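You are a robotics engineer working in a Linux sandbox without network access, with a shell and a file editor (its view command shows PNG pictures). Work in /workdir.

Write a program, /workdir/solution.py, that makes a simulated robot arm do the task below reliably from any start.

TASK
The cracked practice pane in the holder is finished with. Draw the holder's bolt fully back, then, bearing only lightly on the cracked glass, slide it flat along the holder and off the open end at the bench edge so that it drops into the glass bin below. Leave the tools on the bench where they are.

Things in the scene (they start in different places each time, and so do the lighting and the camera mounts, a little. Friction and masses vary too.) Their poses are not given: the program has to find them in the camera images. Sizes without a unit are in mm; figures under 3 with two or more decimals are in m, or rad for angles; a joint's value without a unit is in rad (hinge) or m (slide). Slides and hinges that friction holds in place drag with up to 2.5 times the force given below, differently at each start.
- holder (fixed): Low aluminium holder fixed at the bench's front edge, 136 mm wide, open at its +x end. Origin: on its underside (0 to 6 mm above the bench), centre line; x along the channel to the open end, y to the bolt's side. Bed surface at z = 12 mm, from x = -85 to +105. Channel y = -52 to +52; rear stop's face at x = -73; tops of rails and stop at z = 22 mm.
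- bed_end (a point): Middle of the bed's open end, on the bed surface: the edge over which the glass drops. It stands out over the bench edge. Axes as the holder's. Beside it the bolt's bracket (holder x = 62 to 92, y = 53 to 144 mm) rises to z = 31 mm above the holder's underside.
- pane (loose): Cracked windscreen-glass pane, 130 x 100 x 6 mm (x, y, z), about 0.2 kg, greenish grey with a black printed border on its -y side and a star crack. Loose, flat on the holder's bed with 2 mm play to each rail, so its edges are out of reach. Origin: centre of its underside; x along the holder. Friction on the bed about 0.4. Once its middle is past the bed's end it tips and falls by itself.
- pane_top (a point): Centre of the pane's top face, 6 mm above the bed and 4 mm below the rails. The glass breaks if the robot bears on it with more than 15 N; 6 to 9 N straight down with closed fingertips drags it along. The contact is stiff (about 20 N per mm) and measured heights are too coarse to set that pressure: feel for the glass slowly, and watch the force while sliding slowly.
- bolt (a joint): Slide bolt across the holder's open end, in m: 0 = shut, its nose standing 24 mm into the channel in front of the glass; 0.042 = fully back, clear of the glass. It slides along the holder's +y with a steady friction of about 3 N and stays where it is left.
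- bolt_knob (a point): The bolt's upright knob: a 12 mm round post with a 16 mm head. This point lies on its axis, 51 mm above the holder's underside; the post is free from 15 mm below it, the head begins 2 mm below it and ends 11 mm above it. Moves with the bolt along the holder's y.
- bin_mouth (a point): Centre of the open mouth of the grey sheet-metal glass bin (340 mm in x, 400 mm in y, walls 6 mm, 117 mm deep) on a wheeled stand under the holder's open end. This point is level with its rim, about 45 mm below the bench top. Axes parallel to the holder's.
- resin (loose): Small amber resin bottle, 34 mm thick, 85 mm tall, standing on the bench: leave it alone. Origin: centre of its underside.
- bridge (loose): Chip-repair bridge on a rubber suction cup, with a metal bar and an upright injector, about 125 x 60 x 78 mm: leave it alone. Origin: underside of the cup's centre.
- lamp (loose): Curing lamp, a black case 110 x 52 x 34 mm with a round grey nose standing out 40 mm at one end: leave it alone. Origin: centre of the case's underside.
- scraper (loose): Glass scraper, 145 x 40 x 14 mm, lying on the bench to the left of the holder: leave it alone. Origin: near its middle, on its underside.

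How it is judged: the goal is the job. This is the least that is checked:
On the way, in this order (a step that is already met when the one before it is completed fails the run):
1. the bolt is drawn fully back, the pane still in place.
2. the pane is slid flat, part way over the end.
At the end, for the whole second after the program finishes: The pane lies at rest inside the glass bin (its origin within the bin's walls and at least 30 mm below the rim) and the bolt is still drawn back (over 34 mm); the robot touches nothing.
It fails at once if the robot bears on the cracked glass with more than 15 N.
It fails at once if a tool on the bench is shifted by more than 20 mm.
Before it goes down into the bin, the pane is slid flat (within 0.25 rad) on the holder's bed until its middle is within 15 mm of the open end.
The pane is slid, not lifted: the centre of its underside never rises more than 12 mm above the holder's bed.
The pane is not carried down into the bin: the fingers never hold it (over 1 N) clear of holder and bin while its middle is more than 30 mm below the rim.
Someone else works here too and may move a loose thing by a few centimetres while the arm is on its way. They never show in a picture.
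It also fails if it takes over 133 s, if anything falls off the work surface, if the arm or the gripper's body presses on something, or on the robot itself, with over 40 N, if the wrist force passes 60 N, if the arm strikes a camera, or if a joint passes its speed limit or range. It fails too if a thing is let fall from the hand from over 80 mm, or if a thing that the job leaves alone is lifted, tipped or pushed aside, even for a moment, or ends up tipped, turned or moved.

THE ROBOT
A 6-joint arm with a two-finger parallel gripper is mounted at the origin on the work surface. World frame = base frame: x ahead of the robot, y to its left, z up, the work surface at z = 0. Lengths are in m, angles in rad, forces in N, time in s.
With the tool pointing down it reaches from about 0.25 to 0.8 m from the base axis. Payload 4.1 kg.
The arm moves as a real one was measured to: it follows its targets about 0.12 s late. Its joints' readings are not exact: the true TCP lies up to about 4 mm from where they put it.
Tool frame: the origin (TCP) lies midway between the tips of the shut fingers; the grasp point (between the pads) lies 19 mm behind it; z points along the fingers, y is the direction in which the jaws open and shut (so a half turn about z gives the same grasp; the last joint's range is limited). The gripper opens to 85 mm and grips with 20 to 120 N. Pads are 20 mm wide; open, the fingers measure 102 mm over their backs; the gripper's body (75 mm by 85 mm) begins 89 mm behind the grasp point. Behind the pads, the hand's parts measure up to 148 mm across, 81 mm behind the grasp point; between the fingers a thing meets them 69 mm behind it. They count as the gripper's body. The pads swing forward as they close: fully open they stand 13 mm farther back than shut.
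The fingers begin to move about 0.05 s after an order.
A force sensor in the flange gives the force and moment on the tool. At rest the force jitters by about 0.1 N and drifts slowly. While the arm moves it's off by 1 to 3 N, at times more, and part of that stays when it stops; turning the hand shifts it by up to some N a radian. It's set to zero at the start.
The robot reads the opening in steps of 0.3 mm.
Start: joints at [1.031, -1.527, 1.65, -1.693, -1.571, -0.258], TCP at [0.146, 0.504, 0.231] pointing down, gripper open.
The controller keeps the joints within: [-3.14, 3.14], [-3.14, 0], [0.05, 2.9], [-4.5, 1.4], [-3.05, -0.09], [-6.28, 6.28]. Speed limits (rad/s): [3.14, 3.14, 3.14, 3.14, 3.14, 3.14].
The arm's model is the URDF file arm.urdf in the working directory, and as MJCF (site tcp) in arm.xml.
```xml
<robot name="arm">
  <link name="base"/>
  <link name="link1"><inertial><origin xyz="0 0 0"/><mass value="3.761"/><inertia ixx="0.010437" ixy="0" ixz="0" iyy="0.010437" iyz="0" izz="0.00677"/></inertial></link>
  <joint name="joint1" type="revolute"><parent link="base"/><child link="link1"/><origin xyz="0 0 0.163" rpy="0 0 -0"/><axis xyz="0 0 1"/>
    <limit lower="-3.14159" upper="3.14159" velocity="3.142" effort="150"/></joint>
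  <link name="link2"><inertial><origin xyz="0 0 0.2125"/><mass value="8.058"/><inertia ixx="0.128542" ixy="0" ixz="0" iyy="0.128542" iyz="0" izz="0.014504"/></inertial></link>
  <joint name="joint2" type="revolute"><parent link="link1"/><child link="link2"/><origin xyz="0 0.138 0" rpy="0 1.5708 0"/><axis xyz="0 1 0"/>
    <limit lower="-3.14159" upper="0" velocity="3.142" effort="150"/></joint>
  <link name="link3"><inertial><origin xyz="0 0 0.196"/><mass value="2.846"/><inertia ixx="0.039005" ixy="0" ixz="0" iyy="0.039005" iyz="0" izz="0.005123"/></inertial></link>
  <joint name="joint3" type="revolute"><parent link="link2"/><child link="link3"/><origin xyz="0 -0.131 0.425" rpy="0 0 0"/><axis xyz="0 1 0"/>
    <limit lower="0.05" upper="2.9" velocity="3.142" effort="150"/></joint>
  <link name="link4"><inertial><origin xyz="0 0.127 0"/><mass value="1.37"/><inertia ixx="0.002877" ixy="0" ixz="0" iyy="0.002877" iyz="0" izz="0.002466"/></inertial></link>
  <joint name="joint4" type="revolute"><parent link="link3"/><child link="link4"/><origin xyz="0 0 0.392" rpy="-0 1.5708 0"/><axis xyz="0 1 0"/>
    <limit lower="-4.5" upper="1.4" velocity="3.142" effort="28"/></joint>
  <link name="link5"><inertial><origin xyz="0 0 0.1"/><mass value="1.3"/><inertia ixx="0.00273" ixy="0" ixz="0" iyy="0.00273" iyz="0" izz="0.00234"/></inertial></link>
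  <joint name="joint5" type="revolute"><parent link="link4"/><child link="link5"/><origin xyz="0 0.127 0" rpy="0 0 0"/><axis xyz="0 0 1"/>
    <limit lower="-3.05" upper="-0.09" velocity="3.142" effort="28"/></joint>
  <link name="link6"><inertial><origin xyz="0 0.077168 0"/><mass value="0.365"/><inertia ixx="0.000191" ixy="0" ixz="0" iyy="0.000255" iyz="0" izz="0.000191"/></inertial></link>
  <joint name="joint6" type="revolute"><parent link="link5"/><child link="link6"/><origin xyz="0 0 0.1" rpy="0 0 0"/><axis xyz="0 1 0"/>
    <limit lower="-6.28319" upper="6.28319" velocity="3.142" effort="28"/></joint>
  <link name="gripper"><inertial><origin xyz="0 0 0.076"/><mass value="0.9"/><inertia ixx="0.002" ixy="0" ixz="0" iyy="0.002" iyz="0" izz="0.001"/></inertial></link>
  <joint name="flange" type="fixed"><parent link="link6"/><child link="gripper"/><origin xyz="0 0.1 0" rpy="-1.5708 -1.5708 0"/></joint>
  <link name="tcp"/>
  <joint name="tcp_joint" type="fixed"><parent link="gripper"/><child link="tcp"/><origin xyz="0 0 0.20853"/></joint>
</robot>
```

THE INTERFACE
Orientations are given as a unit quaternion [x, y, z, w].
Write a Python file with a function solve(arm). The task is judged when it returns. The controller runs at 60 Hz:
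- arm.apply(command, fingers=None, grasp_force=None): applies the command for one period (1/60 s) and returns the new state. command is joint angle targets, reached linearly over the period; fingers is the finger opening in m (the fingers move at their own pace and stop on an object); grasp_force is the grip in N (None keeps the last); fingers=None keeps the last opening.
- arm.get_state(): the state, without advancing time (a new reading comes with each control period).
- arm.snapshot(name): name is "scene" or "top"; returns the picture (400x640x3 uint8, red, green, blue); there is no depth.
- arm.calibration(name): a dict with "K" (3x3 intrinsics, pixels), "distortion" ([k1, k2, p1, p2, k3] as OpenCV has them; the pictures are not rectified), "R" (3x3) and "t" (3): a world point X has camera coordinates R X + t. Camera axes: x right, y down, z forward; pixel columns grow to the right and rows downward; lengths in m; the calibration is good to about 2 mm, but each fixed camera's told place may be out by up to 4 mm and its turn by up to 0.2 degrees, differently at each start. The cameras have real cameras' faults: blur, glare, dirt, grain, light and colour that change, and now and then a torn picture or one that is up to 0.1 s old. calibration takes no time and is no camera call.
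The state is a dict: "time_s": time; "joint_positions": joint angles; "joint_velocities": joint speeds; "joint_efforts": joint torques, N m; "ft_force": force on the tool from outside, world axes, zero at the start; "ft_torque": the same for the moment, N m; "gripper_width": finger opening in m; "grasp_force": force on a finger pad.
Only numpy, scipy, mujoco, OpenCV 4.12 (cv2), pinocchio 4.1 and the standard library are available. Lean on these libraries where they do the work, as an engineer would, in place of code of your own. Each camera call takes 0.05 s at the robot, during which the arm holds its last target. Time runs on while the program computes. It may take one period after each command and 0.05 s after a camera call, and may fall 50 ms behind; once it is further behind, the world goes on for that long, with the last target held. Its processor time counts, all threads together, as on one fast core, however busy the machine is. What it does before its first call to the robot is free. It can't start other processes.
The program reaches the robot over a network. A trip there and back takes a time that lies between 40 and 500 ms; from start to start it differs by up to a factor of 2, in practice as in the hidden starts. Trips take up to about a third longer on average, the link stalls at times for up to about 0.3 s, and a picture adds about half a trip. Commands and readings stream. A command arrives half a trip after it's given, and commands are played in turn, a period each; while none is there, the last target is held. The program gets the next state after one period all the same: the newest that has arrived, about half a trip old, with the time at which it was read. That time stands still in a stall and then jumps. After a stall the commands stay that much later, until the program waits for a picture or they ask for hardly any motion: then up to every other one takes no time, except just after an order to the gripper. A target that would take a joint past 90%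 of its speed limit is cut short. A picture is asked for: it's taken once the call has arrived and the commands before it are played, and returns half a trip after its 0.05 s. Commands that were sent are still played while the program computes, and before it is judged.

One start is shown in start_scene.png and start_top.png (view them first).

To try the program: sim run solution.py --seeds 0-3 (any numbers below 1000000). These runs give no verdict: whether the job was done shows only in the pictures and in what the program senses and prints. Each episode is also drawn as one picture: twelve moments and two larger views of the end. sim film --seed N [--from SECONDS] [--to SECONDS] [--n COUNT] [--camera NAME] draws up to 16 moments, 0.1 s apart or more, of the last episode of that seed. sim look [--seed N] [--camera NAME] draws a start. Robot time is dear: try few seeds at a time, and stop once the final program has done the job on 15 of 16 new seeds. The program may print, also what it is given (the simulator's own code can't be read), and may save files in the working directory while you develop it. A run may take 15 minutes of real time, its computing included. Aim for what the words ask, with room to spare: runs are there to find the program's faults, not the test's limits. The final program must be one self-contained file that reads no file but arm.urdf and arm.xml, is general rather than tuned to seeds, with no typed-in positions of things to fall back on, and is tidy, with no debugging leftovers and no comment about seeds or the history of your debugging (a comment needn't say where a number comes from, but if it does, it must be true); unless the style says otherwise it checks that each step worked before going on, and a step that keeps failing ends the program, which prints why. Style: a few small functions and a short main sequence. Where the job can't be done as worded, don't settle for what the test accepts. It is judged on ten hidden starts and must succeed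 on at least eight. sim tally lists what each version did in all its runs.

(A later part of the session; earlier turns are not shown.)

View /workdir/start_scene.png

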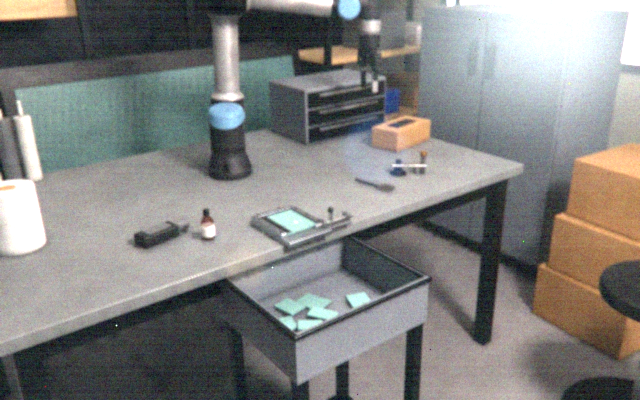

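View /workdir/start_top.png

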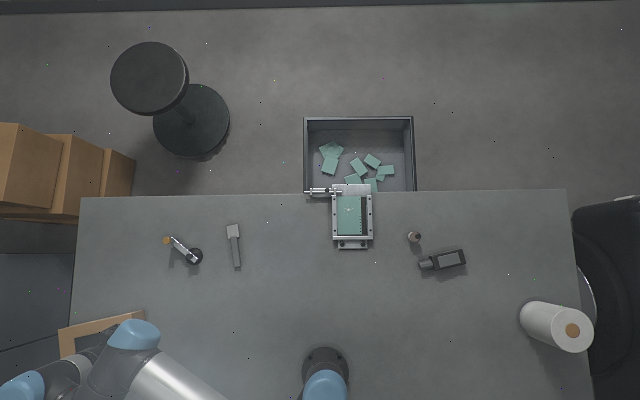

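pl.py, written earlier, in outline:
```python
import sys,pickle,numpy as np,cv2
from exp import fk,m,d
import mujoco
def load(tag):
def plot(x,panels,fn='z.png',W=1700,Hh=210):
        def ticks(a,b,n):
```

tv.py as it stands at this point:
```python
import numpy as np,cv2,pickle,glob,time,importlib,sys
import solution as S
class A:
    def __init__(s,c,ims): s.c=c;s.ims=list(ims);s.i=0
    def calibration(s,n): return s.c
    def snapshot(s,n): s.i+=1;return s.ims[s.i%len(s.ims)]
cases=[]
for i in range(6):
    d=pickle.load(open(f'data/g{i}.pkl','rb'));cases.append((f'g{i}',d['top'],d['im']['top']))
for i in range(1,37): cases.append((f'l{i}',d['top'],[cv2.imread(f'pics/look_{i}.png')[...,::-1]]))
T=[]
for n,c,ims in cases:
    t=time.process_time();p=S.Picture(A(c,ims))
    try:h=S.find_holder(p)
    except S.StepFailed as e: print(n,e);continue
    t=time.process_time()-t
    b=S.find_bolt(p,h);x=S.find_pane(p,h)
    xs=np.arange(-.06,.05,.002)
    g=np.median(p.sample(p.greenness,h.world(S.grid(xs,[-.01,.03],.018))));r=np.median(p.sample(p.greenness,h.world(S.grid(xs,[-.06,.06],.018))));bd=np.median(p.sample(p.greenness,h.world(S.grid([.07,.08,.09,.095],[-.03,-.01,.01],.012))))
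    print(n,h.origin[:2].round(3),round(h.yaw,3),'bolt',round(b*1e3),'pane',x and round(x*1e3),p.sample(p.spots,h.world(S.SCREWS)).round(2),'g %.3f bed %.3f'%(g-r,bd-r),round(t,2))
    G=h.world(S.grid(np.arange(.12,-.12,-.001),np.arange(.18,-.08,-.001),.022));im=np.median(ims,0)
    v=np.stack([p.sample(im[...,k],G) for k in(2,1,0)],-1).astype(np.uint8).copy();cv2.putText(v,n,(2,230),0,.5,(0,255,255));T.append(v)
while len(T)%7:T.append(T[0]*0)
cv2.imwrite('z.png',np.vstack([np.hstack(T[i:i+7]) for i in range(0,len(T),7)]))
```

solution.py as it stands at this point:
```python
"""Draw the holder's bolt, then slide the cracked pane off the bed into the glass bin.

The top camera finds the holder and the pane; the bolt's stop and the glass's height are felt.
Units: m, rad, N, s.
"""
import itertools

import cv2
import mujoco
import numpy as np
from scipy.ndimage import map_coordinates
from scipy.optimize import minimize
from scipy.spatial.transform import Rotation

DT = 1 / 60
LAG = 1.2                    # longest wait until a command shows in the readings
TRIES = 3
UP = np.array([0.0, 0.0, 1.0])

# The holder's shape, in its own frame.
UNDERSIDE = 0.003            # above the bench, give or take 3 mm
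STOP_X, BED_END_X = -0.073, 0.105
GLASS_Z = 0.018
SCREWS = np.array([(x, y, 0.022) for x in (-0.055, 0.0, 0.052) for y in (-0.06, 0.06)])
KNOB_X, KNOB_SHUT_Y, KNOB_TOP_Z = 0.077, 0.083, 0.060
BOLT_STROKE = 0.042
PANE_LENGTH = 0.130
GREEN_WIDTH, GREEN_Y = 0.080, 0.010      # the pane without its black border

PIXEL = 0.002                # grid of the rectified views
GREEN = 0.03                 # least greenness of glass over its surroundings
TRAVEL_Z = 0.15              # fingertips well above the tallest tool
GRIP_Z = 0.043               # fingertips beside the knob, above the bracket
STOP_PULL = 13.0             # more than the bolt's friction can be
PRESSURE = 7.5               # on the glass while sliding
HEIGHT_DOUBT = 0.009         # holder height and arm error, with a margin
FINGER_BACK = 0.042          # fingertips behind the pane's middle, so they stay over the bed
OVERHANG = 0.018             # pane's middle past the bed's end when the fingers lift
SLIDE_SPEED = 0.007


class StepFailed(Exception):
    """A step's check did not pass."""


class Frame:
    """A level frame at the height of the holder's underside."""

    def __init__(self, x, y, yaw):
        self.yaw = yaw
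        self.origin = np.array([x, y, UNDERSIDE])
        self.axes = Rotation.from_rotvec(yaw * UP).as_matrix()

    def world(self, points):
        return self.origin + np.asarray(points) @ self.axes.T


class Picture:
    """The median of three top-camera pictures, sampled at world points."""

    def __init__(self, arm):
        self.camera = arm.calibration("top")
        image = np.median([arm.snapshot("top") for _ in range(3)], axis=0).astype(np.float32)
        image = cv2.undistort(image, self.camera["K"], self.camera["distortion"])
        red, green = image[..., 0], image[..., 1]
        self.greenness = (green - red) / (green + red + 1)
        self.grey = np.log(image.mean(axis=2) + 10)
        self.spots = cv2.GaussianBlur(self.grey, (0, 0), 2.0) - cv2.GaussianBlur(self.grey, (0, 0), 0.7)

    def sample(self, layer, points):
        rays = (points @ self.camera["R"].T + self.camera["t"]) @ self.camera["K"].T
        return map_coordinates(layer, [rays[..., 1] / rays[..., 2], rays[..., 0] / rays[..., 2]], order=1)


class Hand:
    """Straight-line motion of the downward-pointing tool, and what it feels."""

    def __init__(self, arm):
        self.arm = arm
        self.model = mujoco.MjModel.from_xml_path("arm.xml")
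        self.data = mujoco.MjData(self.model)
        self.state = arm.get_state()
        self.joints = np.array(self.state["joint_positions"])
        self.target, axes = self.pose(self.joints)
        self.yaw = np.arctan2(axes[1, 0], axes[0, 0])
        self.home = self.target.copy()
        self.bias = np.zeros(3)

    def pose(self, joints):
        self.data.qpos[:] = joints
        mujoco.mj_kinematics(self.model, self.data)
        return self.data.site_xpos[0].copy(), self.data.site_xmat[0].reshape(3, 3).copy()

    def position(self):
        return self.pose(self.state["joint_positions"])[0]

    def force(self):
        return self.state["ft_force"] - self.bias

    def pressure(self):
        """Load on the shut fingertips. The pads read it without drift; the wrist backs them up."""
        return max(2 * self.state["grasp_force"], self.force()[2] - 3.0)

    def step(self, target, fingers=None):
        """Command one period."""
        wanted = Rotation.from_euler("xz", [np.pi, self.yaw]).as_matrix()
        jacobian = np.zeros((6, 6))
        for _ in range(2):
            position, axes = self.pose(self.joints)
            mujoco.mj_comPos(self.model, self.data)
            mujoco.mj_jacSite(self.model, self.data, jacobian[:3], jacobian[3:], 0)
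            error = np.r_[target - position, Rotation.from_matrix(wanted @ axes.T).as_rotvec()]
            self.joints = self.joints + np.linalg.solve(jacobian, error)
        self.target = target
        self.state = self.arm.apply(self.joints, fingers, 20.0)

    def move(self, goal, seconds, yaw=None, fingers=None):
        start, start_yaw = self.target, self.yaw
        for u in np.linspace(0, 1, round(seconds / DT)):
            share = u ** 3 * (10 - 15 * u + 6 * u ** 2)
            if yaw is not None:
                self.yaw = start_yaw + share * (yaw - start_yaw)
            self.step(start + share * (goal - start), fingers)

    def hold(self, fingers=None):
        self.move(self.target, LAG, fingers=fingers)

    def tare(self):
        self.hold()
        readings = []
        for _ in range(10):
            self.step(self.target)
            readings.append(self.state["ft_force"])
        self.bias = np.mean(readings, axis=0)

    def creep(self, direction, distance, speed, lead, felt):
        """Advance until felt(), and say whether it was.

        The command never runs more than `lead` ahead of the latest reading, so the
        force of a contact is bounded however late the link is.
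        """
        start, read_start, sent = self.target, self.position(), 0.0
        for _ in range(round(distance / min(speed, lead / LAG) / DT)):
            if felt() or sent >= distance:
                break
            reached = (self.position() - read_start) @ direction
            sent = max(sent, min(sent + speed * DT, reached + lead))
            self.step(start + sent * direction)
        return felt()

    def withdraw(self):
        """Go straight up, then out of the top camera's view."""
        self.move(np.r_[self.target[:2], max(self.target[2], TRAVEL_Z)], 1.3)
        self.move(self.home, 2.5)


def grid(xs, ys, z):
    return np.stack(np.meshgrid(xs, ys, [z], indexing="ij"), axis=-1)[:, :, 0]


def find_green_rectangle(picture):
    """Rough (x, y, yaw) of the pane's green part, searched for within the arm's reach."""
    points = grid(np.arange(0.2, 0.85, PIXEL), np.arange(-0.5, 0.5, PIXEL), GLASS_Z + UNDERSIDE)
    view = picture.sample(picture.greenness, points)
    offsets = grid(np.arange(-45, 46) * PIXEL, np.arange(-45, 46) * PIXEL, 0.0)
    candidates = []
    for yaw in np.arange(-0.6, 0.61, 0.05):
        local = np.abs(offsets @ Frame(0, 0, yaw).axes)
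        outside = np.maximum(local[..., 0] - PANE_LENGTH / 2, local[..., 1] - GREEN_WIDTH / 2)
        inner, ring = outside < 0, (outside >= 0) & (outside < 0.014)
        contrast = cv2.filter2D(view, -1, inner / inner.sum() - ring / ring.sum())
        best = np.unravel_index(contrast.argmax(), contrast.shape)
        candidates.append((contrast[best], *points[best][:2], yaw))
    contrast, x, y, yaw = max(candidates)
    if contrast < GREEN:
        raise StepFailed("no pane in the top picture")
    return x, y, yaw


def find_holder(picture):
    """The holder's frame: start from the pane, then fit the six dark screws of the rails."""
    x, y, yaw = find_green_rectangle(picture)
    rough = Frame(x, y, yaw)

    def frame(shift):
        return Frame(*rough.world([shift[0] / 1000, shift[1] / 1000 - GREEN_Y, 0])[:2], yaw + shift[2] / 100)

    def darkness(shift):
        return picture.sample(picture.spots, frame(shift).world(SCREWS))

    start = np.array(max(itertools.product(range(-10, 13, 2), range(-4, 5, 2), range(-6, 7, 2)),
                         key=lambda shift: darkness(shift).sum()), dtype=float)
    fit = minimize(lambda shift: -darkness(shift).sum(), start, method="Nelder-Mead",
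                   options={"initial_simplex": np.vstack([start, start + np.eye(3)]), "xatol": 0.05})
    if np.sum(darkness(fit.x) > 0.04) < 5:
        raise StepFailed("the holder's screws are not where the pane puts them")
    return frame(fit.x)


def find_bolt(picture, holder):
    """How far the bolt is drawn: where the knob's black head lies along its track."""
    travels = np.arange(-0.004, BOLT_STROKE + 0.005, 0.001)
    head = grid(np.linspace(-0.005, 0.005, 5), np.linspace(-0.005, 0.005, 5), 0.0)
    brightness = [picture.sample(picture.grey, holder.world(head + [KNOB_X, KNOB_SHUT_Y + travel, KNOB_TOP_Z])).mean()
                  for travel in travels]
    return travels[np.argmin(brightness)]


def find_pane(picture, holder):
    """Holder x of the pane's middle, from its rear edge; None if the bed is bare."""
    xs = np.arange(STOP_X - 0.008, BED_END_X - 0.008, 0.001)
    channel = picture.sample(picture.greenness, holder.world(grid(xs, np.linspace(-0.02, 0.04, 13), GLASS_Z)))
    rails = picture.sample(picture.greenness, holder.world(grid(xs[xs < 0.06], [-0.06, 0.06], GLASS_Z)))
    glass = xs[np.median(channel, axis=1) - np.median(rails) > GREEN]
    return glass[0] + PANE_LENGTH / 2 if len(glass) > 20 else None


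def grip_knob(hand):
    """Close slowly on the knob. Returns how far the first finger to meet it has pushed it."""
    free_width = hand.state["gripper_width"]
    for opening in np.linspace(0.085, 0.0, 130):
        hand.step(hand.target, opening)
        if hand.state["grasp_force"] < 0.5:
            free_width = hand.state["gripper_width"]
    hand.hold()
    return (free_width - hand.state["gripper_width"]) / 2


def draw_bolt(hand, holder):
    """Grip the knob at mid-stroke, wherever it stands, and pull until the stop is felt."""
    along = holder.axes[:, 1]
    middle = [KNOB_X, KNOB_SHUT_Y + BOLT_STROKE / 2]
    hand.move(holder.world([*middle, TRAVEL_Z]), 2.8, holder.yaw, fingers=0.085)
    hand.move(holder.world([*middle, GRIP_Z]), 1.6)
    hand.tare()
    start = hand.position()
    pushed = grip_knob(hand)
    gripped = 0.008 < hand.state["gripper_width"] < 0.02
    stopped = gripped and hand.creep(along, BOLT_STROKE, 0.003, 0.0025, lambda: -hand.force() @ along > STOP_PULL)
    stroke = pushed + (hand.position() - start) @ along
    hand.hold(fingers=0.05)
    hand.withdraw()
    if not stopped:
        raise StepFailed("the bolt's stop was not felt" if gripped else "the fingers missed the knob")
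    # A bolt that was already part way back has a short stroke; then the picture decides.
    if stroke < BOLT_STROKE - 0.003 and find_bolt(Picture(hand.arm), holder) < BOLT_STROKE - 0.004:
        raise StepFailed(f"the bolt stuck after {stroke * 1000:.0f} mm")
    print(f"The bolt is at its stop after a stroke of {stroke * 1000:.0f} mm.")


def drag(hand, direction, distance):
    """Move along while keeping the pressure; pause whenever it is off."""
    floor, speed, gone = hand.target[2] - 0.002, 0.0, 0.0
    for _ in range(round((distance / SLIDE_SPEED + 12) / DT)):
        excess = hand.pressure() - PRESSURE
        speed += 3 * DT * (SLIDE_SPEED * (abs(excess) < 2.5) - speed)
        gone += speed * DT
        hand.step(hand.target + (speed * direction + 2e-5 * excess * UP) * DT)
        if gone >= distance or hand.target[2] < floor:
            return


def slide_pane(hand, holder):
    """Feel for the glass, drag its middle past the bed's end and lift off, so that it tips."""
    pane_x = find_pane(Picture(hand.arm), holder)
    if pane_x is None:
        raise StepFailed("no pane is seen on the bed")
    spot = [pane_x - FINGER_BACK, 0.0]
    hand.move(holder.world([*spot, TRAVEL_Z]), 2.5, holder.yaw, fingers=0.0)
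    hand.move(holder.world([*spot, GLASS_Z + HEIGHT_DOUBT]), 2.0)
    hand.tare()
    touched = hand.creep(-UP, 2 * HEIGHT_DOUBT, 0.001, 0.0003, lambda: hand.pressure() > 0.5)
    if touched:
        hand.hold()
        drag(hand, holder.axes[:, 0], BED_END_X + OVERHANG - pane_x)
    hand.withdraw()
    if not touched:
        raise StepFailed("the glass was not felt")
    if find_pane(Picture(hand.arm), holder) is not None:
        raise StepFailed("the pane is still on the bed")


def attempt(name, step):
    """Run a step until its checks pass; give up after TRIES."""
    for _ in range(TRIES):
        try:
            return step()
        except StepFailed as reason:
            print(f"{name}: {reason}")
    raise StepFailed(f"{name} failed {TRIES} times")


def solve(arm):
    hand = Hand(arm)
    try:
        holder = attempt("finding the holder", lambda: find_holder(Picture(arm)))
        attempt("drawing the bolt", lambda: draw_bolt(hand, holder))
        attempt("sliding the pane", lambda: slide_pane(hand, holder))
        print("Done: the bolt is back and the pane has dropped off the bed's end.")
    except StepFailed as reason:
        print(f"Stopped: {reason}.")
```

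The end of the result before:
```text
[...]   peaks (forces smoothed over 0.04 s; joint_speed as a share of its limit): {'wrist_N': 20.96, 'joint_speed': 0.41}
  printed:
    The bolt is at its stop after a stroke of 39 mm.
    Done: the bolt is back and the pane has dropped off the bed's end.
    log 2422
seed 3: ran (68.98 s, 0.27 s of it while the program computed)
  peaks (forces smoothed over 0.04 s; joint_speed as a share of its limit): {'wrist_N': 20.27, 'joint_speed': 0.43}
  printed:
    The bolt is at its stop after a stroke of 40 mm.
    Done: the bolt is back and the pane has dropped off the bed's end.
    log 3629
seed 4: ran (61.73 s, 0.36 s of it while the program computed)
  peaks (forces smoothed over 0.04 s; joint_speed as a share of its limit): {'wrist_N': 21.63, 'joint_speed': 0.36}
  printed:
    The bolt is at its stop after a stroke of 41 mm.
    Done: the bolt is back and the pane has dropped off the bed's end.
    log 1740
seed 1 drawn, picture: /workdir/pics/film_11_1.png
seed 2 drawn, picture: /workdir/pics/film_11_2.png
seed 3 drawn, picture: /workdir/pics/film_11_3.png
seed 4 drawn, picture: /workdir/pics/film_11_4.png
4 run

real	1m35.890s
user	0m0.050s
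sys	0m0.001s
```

```bash
cd /workdir; cat > an.py <<'E'
from pl import *
import solution as S
class A:
    def __init__(s,c,ims): s.c=c;s.ims=list(ims);s.i=-1
    def calibration(s,n): return s.c
    def snapshot(s,n): s.i+=1;return s.ims[s.i]
T=[]
for tag in sys.argv[1:]:
    o=load(tag);D=o['D'];ims=[i[2] for i in D['ims']];c=D['cal']['top']
    P=[S.Picture(A(c,ims[i:i+3])) for i in range(0,len(ims),3)];h=S.find_holder(P[0])
    l=(o['p']-h.origin)@h.axes*1e3
    k1=D['ims'][3][1];g=o['g'];sl=np.arange(len(g))>k1
    grip=np.nonzero(g>15)[0];ke=grip[-1]-3
    on=np.nonzero(sl&(g>.25))[0];mid=on[(l[on,0]>-40)&(l[on,0]<75)]
    b=o['F'][on[0]-40:on[0]-10].mean(0);F=(o['F']-b)@h.axes
    b0=o['F'][np.nonzero(g>.5)[0][0]-20];F0=(o['F']-b0)@h.axes
    print(tag,'w %.1f'%(o['w'][ke]*1e3),'stop at',l[ke].round(1),'F',F0[ke].round(1),'| glass z %.1f'%l[on[0],2],'peak 2g %.1f Fz %.1f |F| %.1f'%(2*g[on].max(),F[on,2].max(),np.linalg.norm(F[on],axis=1).max()),'slide %.1f..%.1f Fx %.1f Fy %.1f'%(2*g[mid].min(),2*g[mid].max(),F[mid,0].mean(),abs(F[mid,1]).max()),'end',l[on[-1]].round(0),'bolt',[round(S.find_bolt(p,h)*1e3) for p in P],'pane',[S.find_pane(p,h) and round(S.find_pane(p,h)*1e3) for p in P])
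    G=h.world(S.grid(np.arange(.25,-.12,-.0015),np.arange(.22,-.16,-.0015),.022));row=[]
    for i in (0,3,len(ims)-3):
        im=np.median(ims[i:i+3],0);row.append(np.stack([P[0].sample(im[...,k],G) for k in(2,1,0)],-1).astype(np.uint8))
    T.append(np.vstack(row))
cv2.imwrite('z2.png',np.hstack(T))
E
python an.py 1817 2422 3629 1740; python pl.py 3629 0 99 z.png
cat > ends.py <<'E'
import sys,cv2,numpy as np
T=[]
for f in sys.argv[1:]:
    im=cv2.imread(f);a=np.hstack([im[760:960,200:420],im[860:1060,770:1060]]);a=cv2.resize(a,None,fx=1.7,fy=1.7,interpolation=cv2.INTER_CUBIC);cv2.putText(a,f[5:],(4,16),0,.6,(0,255,255));T.append(a)
if len(T)%2:T.append(T[0]*0)
cv2.imwrite('z3.png',np.vstack([np.hstack(T[i:i+2]) for i in range(0,len(T),2)]))
E
python ends.py pics/film_11_*
```

View /workdir/z.png

View /workdir/z2.png

View /workdir/z3.png

```text
1817 w 14.1 stop at [ 77.6 115.7  43.6] F [ -2.2 -17.7   7. ] | glass z 17.7 peak 2g 7.9 Fz 8.2 |F| 8.9 slide 6.8..7.9 Fx -3.1 Fy 1.2 end [81.  0. 37.] bolt [1, 39, 39] pane [-8, -8, None]
2422 w 14.1 stop at [ 77.5 121.8  43.5] F [ -3.  -19.7   7.7] | glass z 21.7 peak 2g 7.9 Fz 8.8 |F| 9.4 slide 7.0..7.9 Fx -3.4 Fy 1.0 end [81. -0. 48.] bolt [2, 39, 39, 39] pane [-6, -7, -6, None]
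3629 w 14.1 stop at [ 77.3 125.3  43.6] F [ -2.1 -19.4   5.9] | glass z 21.6 peak 2g 7.9 Fz 8.2 |F| 8.8 slide 6.9..7.9 Fx -3.4 Fy 1.0 end [81. -0. 47.] bolt [2, 41, 41] pane [-9, -9, None]
1740 w 14.1 stop at [ 77.5 120.   43.7] F [ -5.4 -17.5  10.7] | glass z 22.8 peak 2g 8.0 Fz 8.9 |F| 9.4 slide 6.8..7.9 Fx -3.2 Fy 0.9 end [81. -0. 41.] bolt [-1, 40, 40] pane [-6, -6, None]
```

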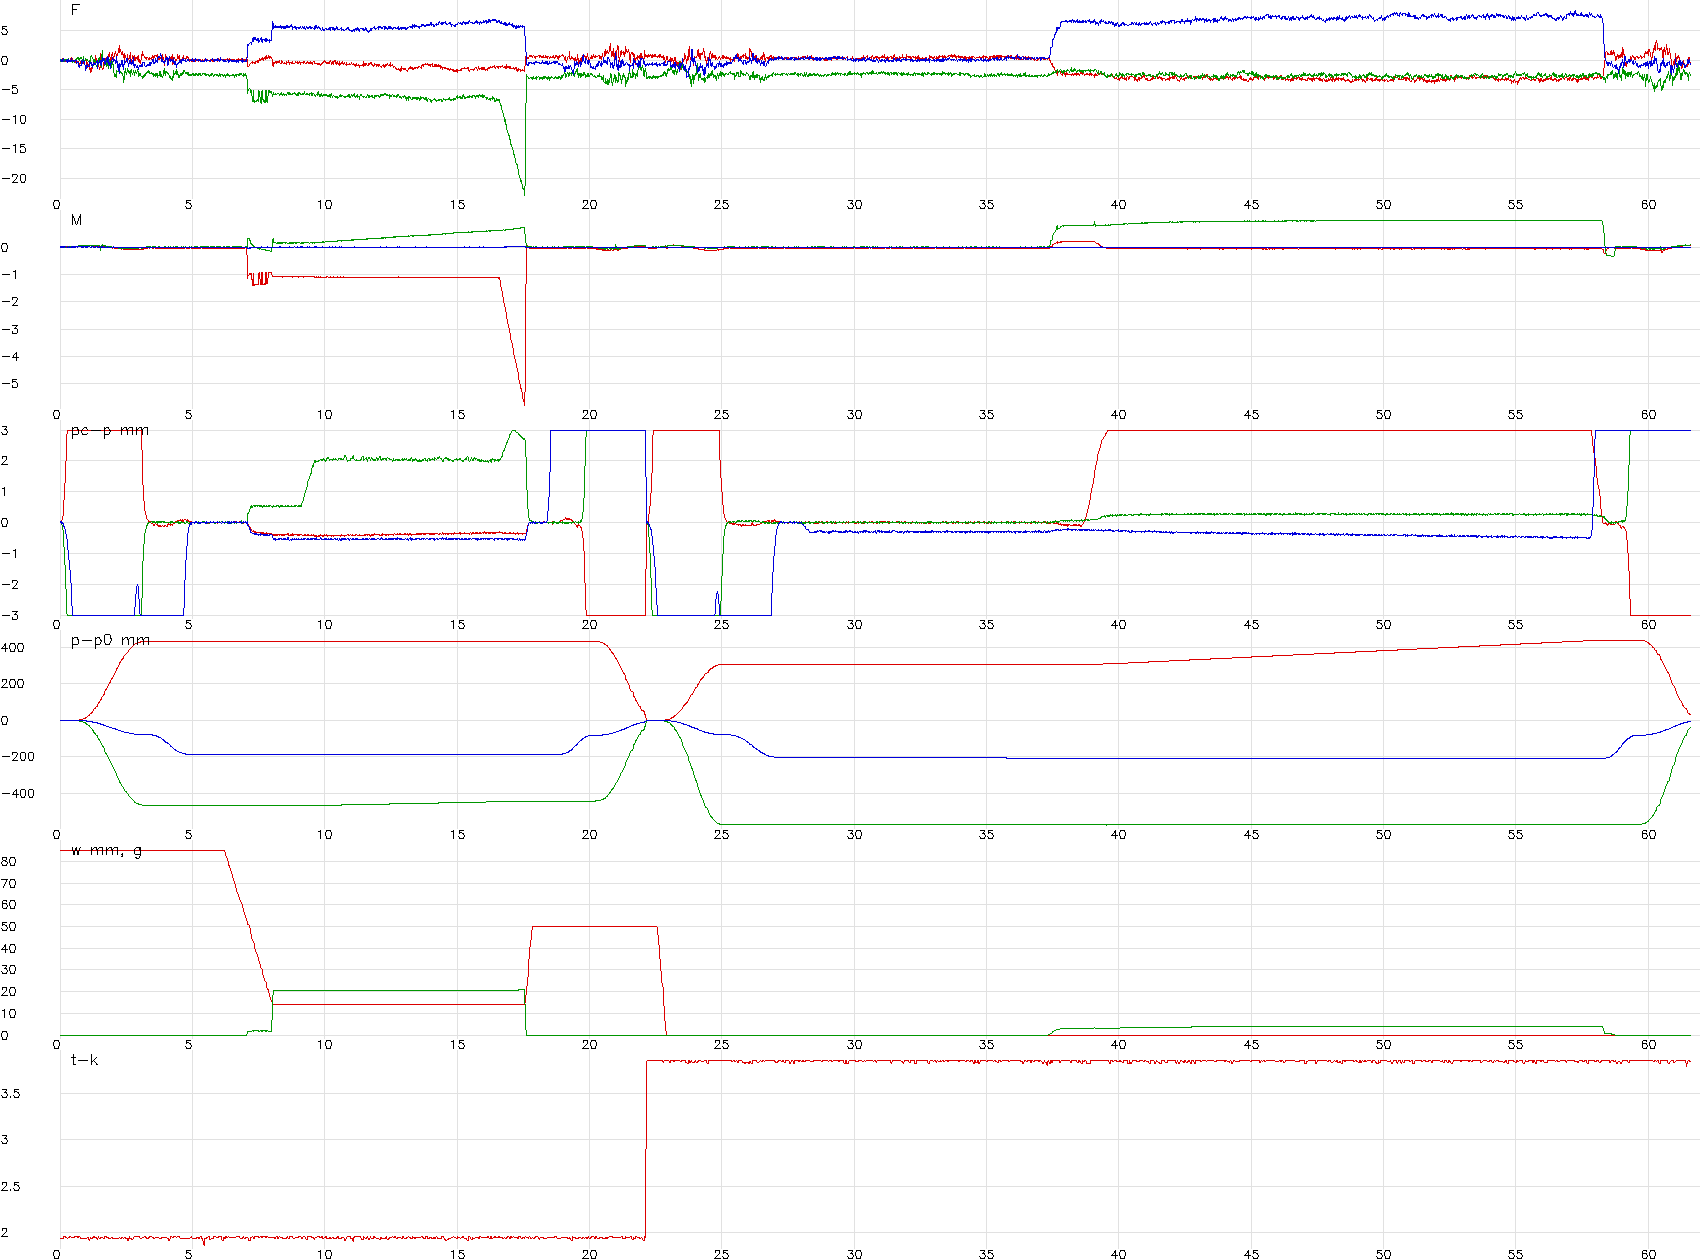

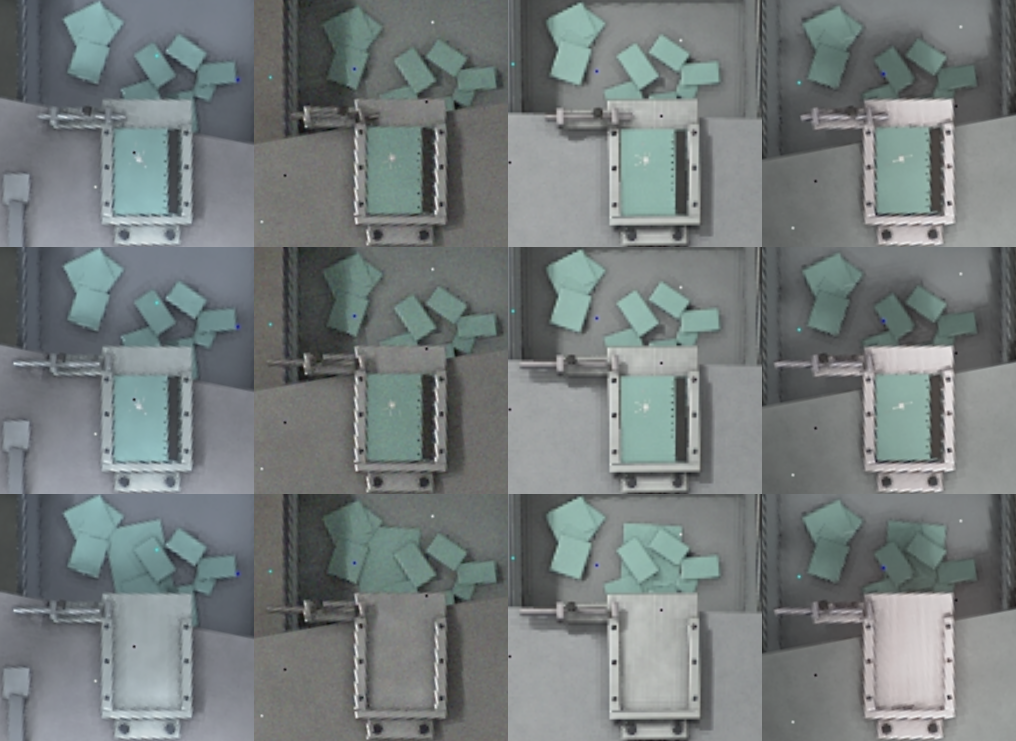

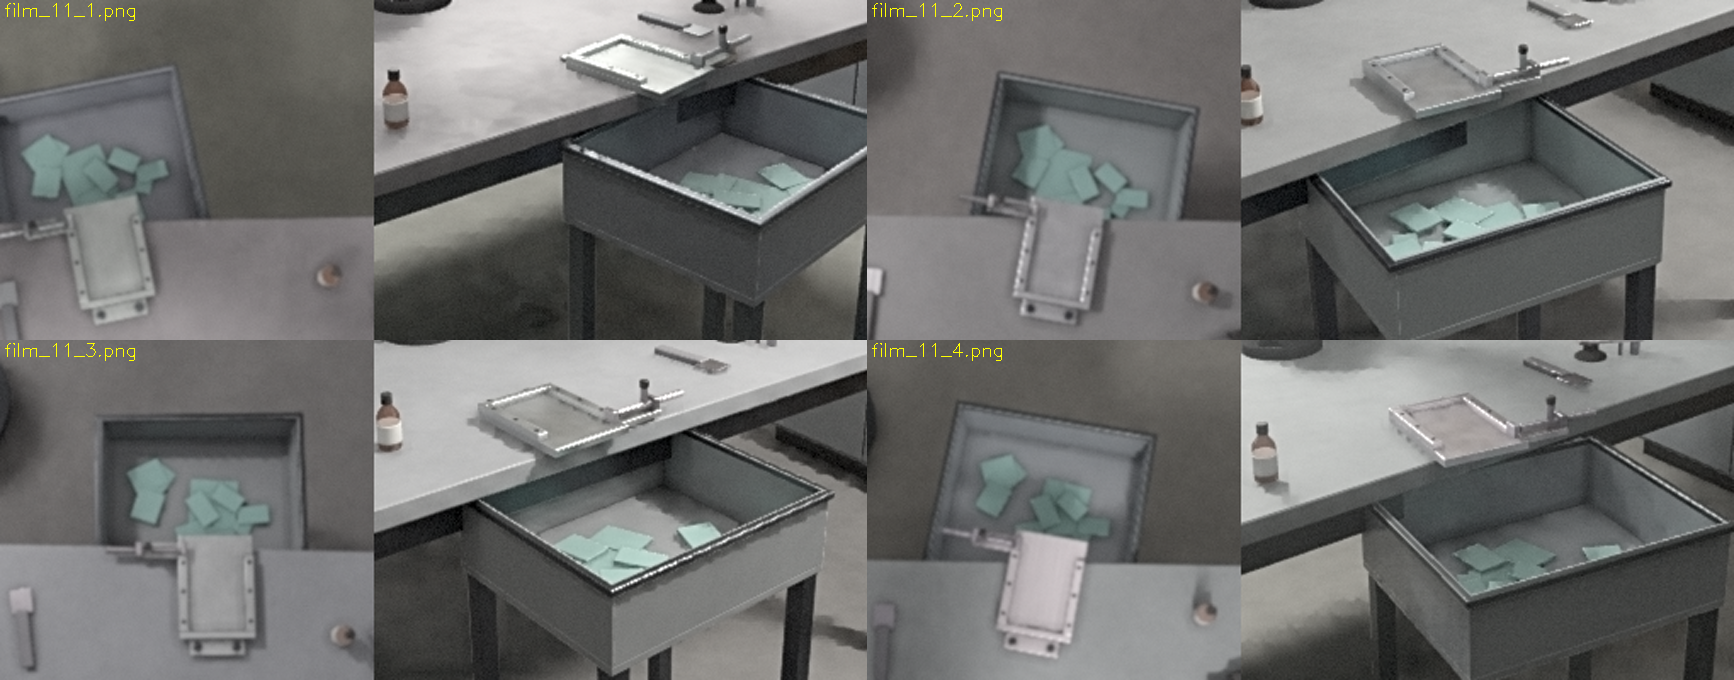

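```bash
cd /workdir; python - <<'E'
from pl import *
for tag in '9669 1817 2422 3629 1740'.split():
    o=load(tag);g=o['g'];k0=np.nonzero(g>.5)[0][0];ke=np.nonzero(g>15)[0][-1]-3
    R=fk(o['q'][ke])[1];ex=R[:,0];ey=-R[:,1]
    F=o['F'][ke-3:ke].mean(0)-o['F'][k0-40:k0-10].mean(0);M=o['M'][ke-3:ke].mean(0)-o['M'][k0-40:k0-10].mean(0)
    print(tag,'knob x offset on pad, mm',round(1e3*M[2]/(F@ey),1))
E
python - <<'E'
s=open('/workdir/solution.py').read()
def rep(a,b):
    global s
    assert s.count(a)==1,a
    s=s.replace(a,b)
rep('''    for opening in np.linspace(0.085, 0.0, 130):
''','''    for opening in np.r_[np.linspace(0.085, 0.0, 130), np.zeros(round(LAG / DT))]:
''')
rep('''    hand.hold()
    return (free''','''    return (free''')
rep('"""Grip the knob at mid-stroke, wherever it stands, and pull until the stop is felt."""','"""Straddle the knob with open fingers, grip it and pull until the stop is felt."""')
rep('''    middle = [KNOB_X, KNOB_SHUT_Y + BOLT_STROKE / 2]
    hand.move(holder.world([*middle, TRAVEL_Z]), 2.8, holder.yaw, fingers=0.085)
    hand.move(holder.world([*middle, GRIP_Z]), 1.6)''','''    spot = [KNOB_X, KNOB_SHUT_Y + GRIP_AHEAD]
    hand.move(holder.world([*spot, TRAVEL_Z]), 2.8, holder.yaw, fingers=0.085)
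    hand.move(holder.world([*spot, GRIP_Z]), 1.6)''')
rep('''STOP_PULL =''','''GRIP_AHEAD = 0.013           # off centre, so that closing pushes the knob the way it can go
STOP_PULL =''')
rep('HEIGHT_DOUBT = 0.009','HEIGHT_DOUBT = 0.010')
rep("if stroke < BOLT_STROKE - 0.003 and find_bolt(Picture(hand.arm), holder) < BOLT_STROKE - 0.004:","if stroke < FULL_STROKE and find_bolt(Picture(hand.arm), holder) < FULL_STROKE:")
rep('''PRESSURE =''','''FULL_STROKE = 0.037          # the bolt's stroke, less the error in measuring it
PRESSURE =''')
rep('''    floor, speed, gone = hand.target[2] - 0.002, 0.0, 0.0
''','''    floor, speed, gone, peak = hand.target[2] - 0.002, 0.0, 0.0, 0.0
''')
rep('''        excess = hand''','''        peak = max(peak, hand.pressure())
        excess = hand''')
rep('''            return


def slide''','''            break
    print(f"Dragged {gone * 1000:.0f} of {distance * 1000:.0f} mm, pressing with at most {peak:.1f} N.")


def slide''')
open('/workdir/solution.py','w').write(s)
E
python tv.py | grep -v bolt; sim run solution.py --seeds 2000-2003
```

```text
9669 knob x offset on pad, mm -3.6
1817 knob x offset on pad, mm 4.4
2422 knob x offset on pad, mm -3.5
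3629 knob x offset on pad, mm -2.7
1740 knob x offset on pad, mm 0.8
seed 2000: ran (81.93 s, 0.15 s of it while the program computed)
  peaks (forces smoothed over 0.04 s; joint_speed as a share of its limit): {'wrist_N': 21.14, 'joint_speed': 0.34}
  printed:
    The bolt is at its stop after a stroke of 41 mm.
    Dragged 131 of 131 mm, pressing with at most 7.9 N.
    Done: the bolt is back and the pane has dropped off the bed's end.
seed 2001: ran (74.28 s, 0.2 s of it while the program computed)
  peaks (forces smoothed over 0.04 s; joint_speed as a share of its limit): {'wrist_N': 19.53, 'joint_speed': 0.44}
  printed:
    The bolt is at its stop after a stroke of 39 mm.
    Dragged 130 of 130 mm, pressing with at most 8.0 N.
    Done: the bolt is back and the pane has dropped off the bed's end.
seed 2002: ran (70.67 s, 0.19 s of it while the program computed)
  peaks (forces smoothed over 0.04 s; joint_speed as a share of its limit): {'wrist_N': 22.64, 'joint_speed': 0.29}
  printed:
    The bolt is at its stop after a stroke of 42 mm.
    Dragged 127 of 127 mm, pressing with at most 8.0 N.
    Done: the bolt is back and the pane has dropped off the bed's end.
seed 2003: ran (72.68 s, 0.2 s of it while the program computed)
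  peaks (forces smoothed over 0.04 s; joint_speed as a share of its limit): {'wrist_N': 20.56, 'joint_speed': 0.31}
  printed:
    The bolt is at its stop after a stroke of 38 mm.
    Dragged 126 of 126 mm, pressing with at most 7.9 N.
    Done: the bolt is back and the pane has dropped off the bed's end.
seed 2000 drawn, picture: /workdir/pics/film_15_2000.png
seed 2001 drawn, picture: /workdir/pics/film_15_2001.png
seed 2002 drawn, picture: /workdir/pics/film_15_2002.png
seed 2003 drawn, picture: /workdir/pics/film_15_2003.png
4 run
```

```bash
cd /workdir; python ends.py pics/film_15_*
```

View /workdir/z3.png

View /workdir/pics/film_15_2003.png

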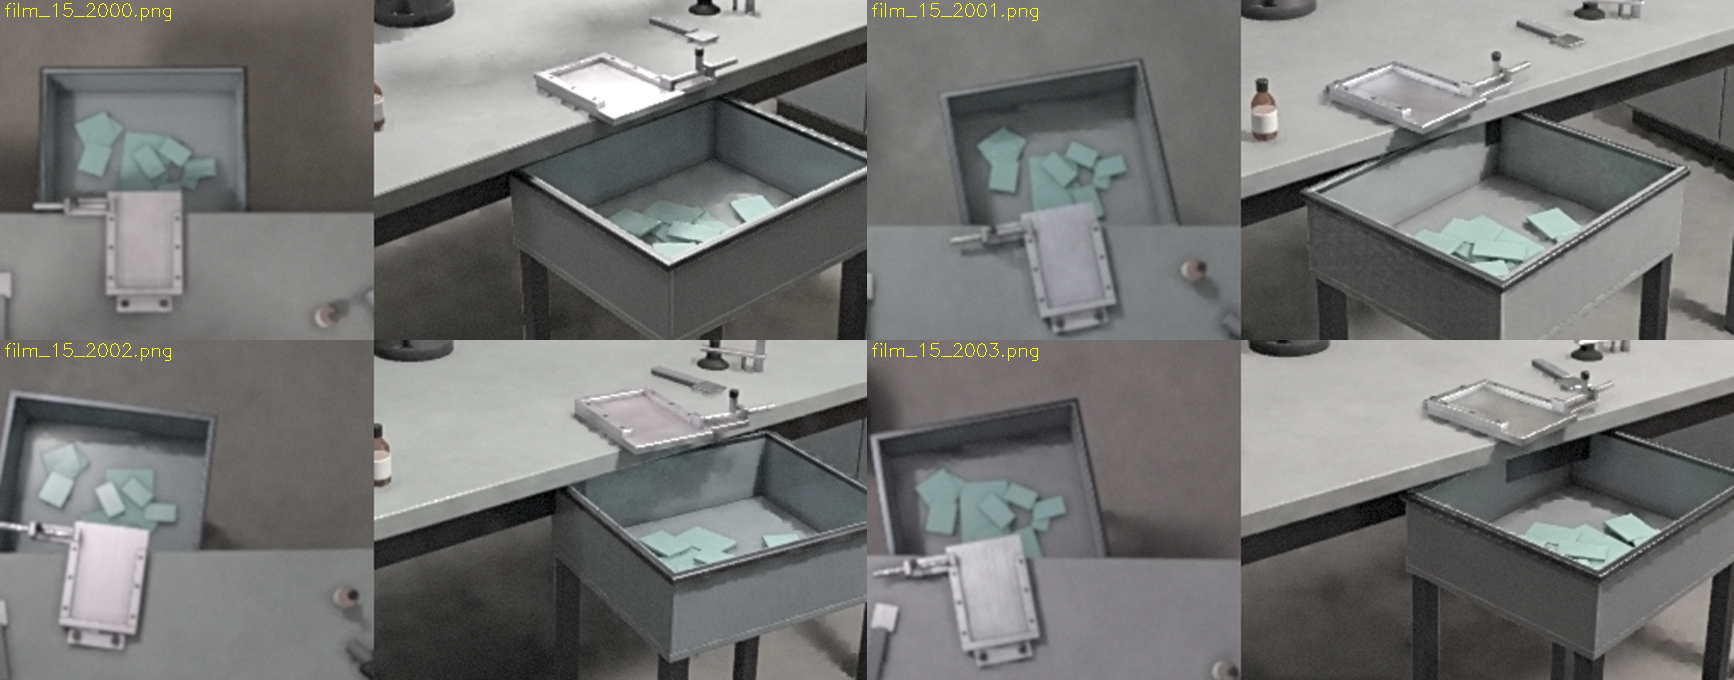

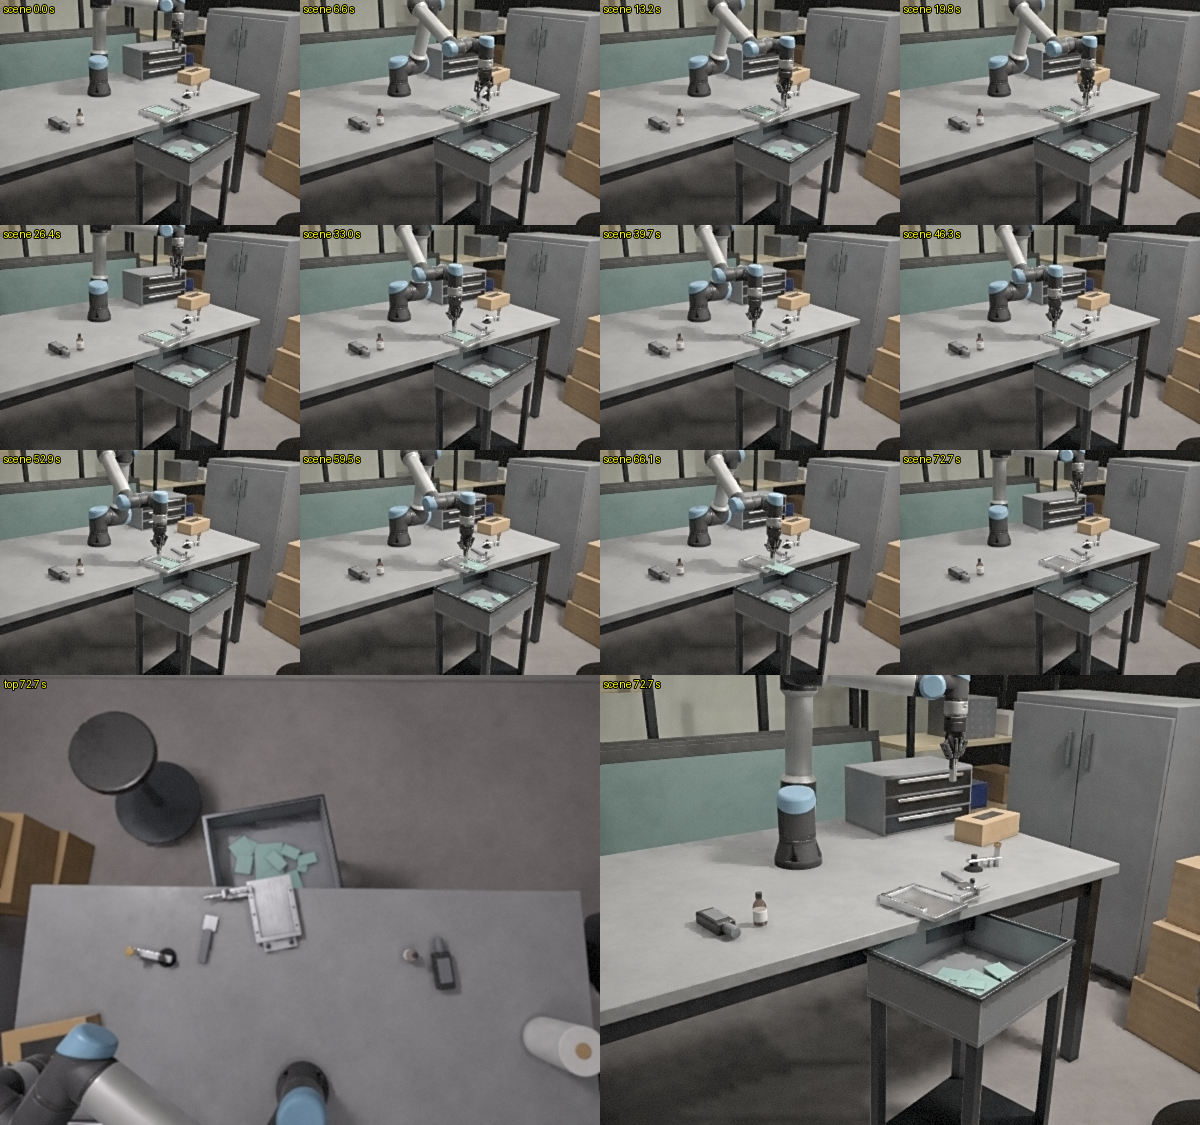

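```bash
cd /workdir; sim run solution.py --seeds 2004-2007; sim run solution.py --seeds 2008-2011; python ends.py pics/film_*_200[4-9].png pics/film_*_201[01].png
```

View /workdir/z3.png

```text
seed 2004: ran (67.42 s, 0.17 s of it while the program computed)
  peaks (forces smoothed over 0.04 s; joint_speed as a share of its limit): {'wrist_N': 19.38, 'joint_speed': 0.41}
  printed:
    The bolt is at its stop after a stroke of 41 mm.
    Dragged 131 of 131 mm, pressing with at most 8.0 N.
    Done: the bolt is back and the pane has dropped off the bed's end.
seed 2005: ran (71.55 s, 0.28 s of it while the program computed)
  peaks (forces smoothed over 0.04 s; joint_speed as a share of its limit): {'wrist_N': 20.45, 'joint_speed': 0.38}
  printed:
    The bolt is at its stop after a stroke of 43 mm.
    Dragged 130 of 130 mm, pressing with at most 8.0 N.
    Done: the bolt is back and the pane has dropped off the bed's end.
seed 2006: ran (73.92 s, 0.24 s of it while the program computed)
  peaks (forces smoothed over 0.04 s; joint_speed as a share of its limit): {'wrist_N': 22.51, 'joint_speed': 0.36}
  printed:
    The bolt is at its stop after a stroke of 42 mm.
    Dragged 129 of 129 mm, pressing with at most 8.0 N.
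    Done: the bolt is back and the pane has dropped off the bed's end.
seed 2007: ran (73.52 s, 0.21 s of it while the program computed)
  peaks (forces smoothed over 0.04 s; joint_speed as a share of its limit): {'wrist_N': 18.61, 'joint_speed': 0.37}
  printed:
    The bolt is at its stop after a stroke of 42 mm.
    Dragged 131 of 131 mm, pressing with at most 7.9 N.
    Done: the bolt is back and the pane has dropped off the bed's end.
seed 2004 drawn, picture: /workdir/pics/film_19_2004.png
seed 2005 drawn, picture: /workdir/pics/film_19_2005.png
seed 2006 drawn, picture: /workdir/pics/film_19_2006.png
seed 2007 drawn, picture: /workdir/pics/film_19_2007.png
4 run
seed 2008: ran (72.78 s, 0.18 s of it while the program computed)
  peaks (forces smoothed over 0.04 s; joint_speed as a share of its limit): {'wrist_N': 22.84, 'joint_speed': 0.34}
  printed:
    The bolt is at its stop after a stroke of 39 mm.
    Dragged 131 of 131 mm, pressing with at most 7.9 N.
    Done: the bolt is back and the pane has dropped off the bed's end.
seed 2009: ran (69.58 s, 0.17 s of it while the program computed)
  peaks (forces smoothed over 0.04 s; joint_speed as a share of its limit): {'wrist_N': 22.64, 'joint_speed': 0.34}
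  printed:
    The bolt is at its stop after a stroke of 40 mm.
    Dragged 129 of 129 mm, pressing with at most 7.9 N.
    Done: the bolt is back and the pane has dropped off the bed's end.
seed 2010: ran (72.24 s, 0.23 s of it while the program computed)
  peaks (forces smoothed over 0.04 s; joint_speed as a share of its limit): {'wrist_N': 21.81, 'joint_speed': 0.35}
  printed:
    The bolt is at its stop after a stroke of 41 mm.
    Dragged 127 of 127 mm, pressing with at most 7.9 N.
    Done: the bolt is back and the pane has dropped off the bed's end.
seed 2011: ran (69.05 s, 0.17 s of it while the program computed)
  peaks (forces smoothed over 0.04 s; joint_speed as a share of its limit): {'wrist_N': 18.44, 'joint_speed': 0.42}
  printed:
    The bolt is at its stop after a stroke of 43 mm.
    Dragged 129 of 129 mm, pressing with at most 7.9 N.
    Done: the bolt is back and the pane has dropped off the bed's end.
seed 2008 drawn, picture: /workdir/pics/film_23_2008.png
seed 2009 drawn, picture: /workdir/pics/film_23_2009.png
seed 2010 drawn, picture: /workdir/pics/film_23_2010.png
seed 2011 drawn, picture: /workdir/pics/film_23_2011.png
4 run
```

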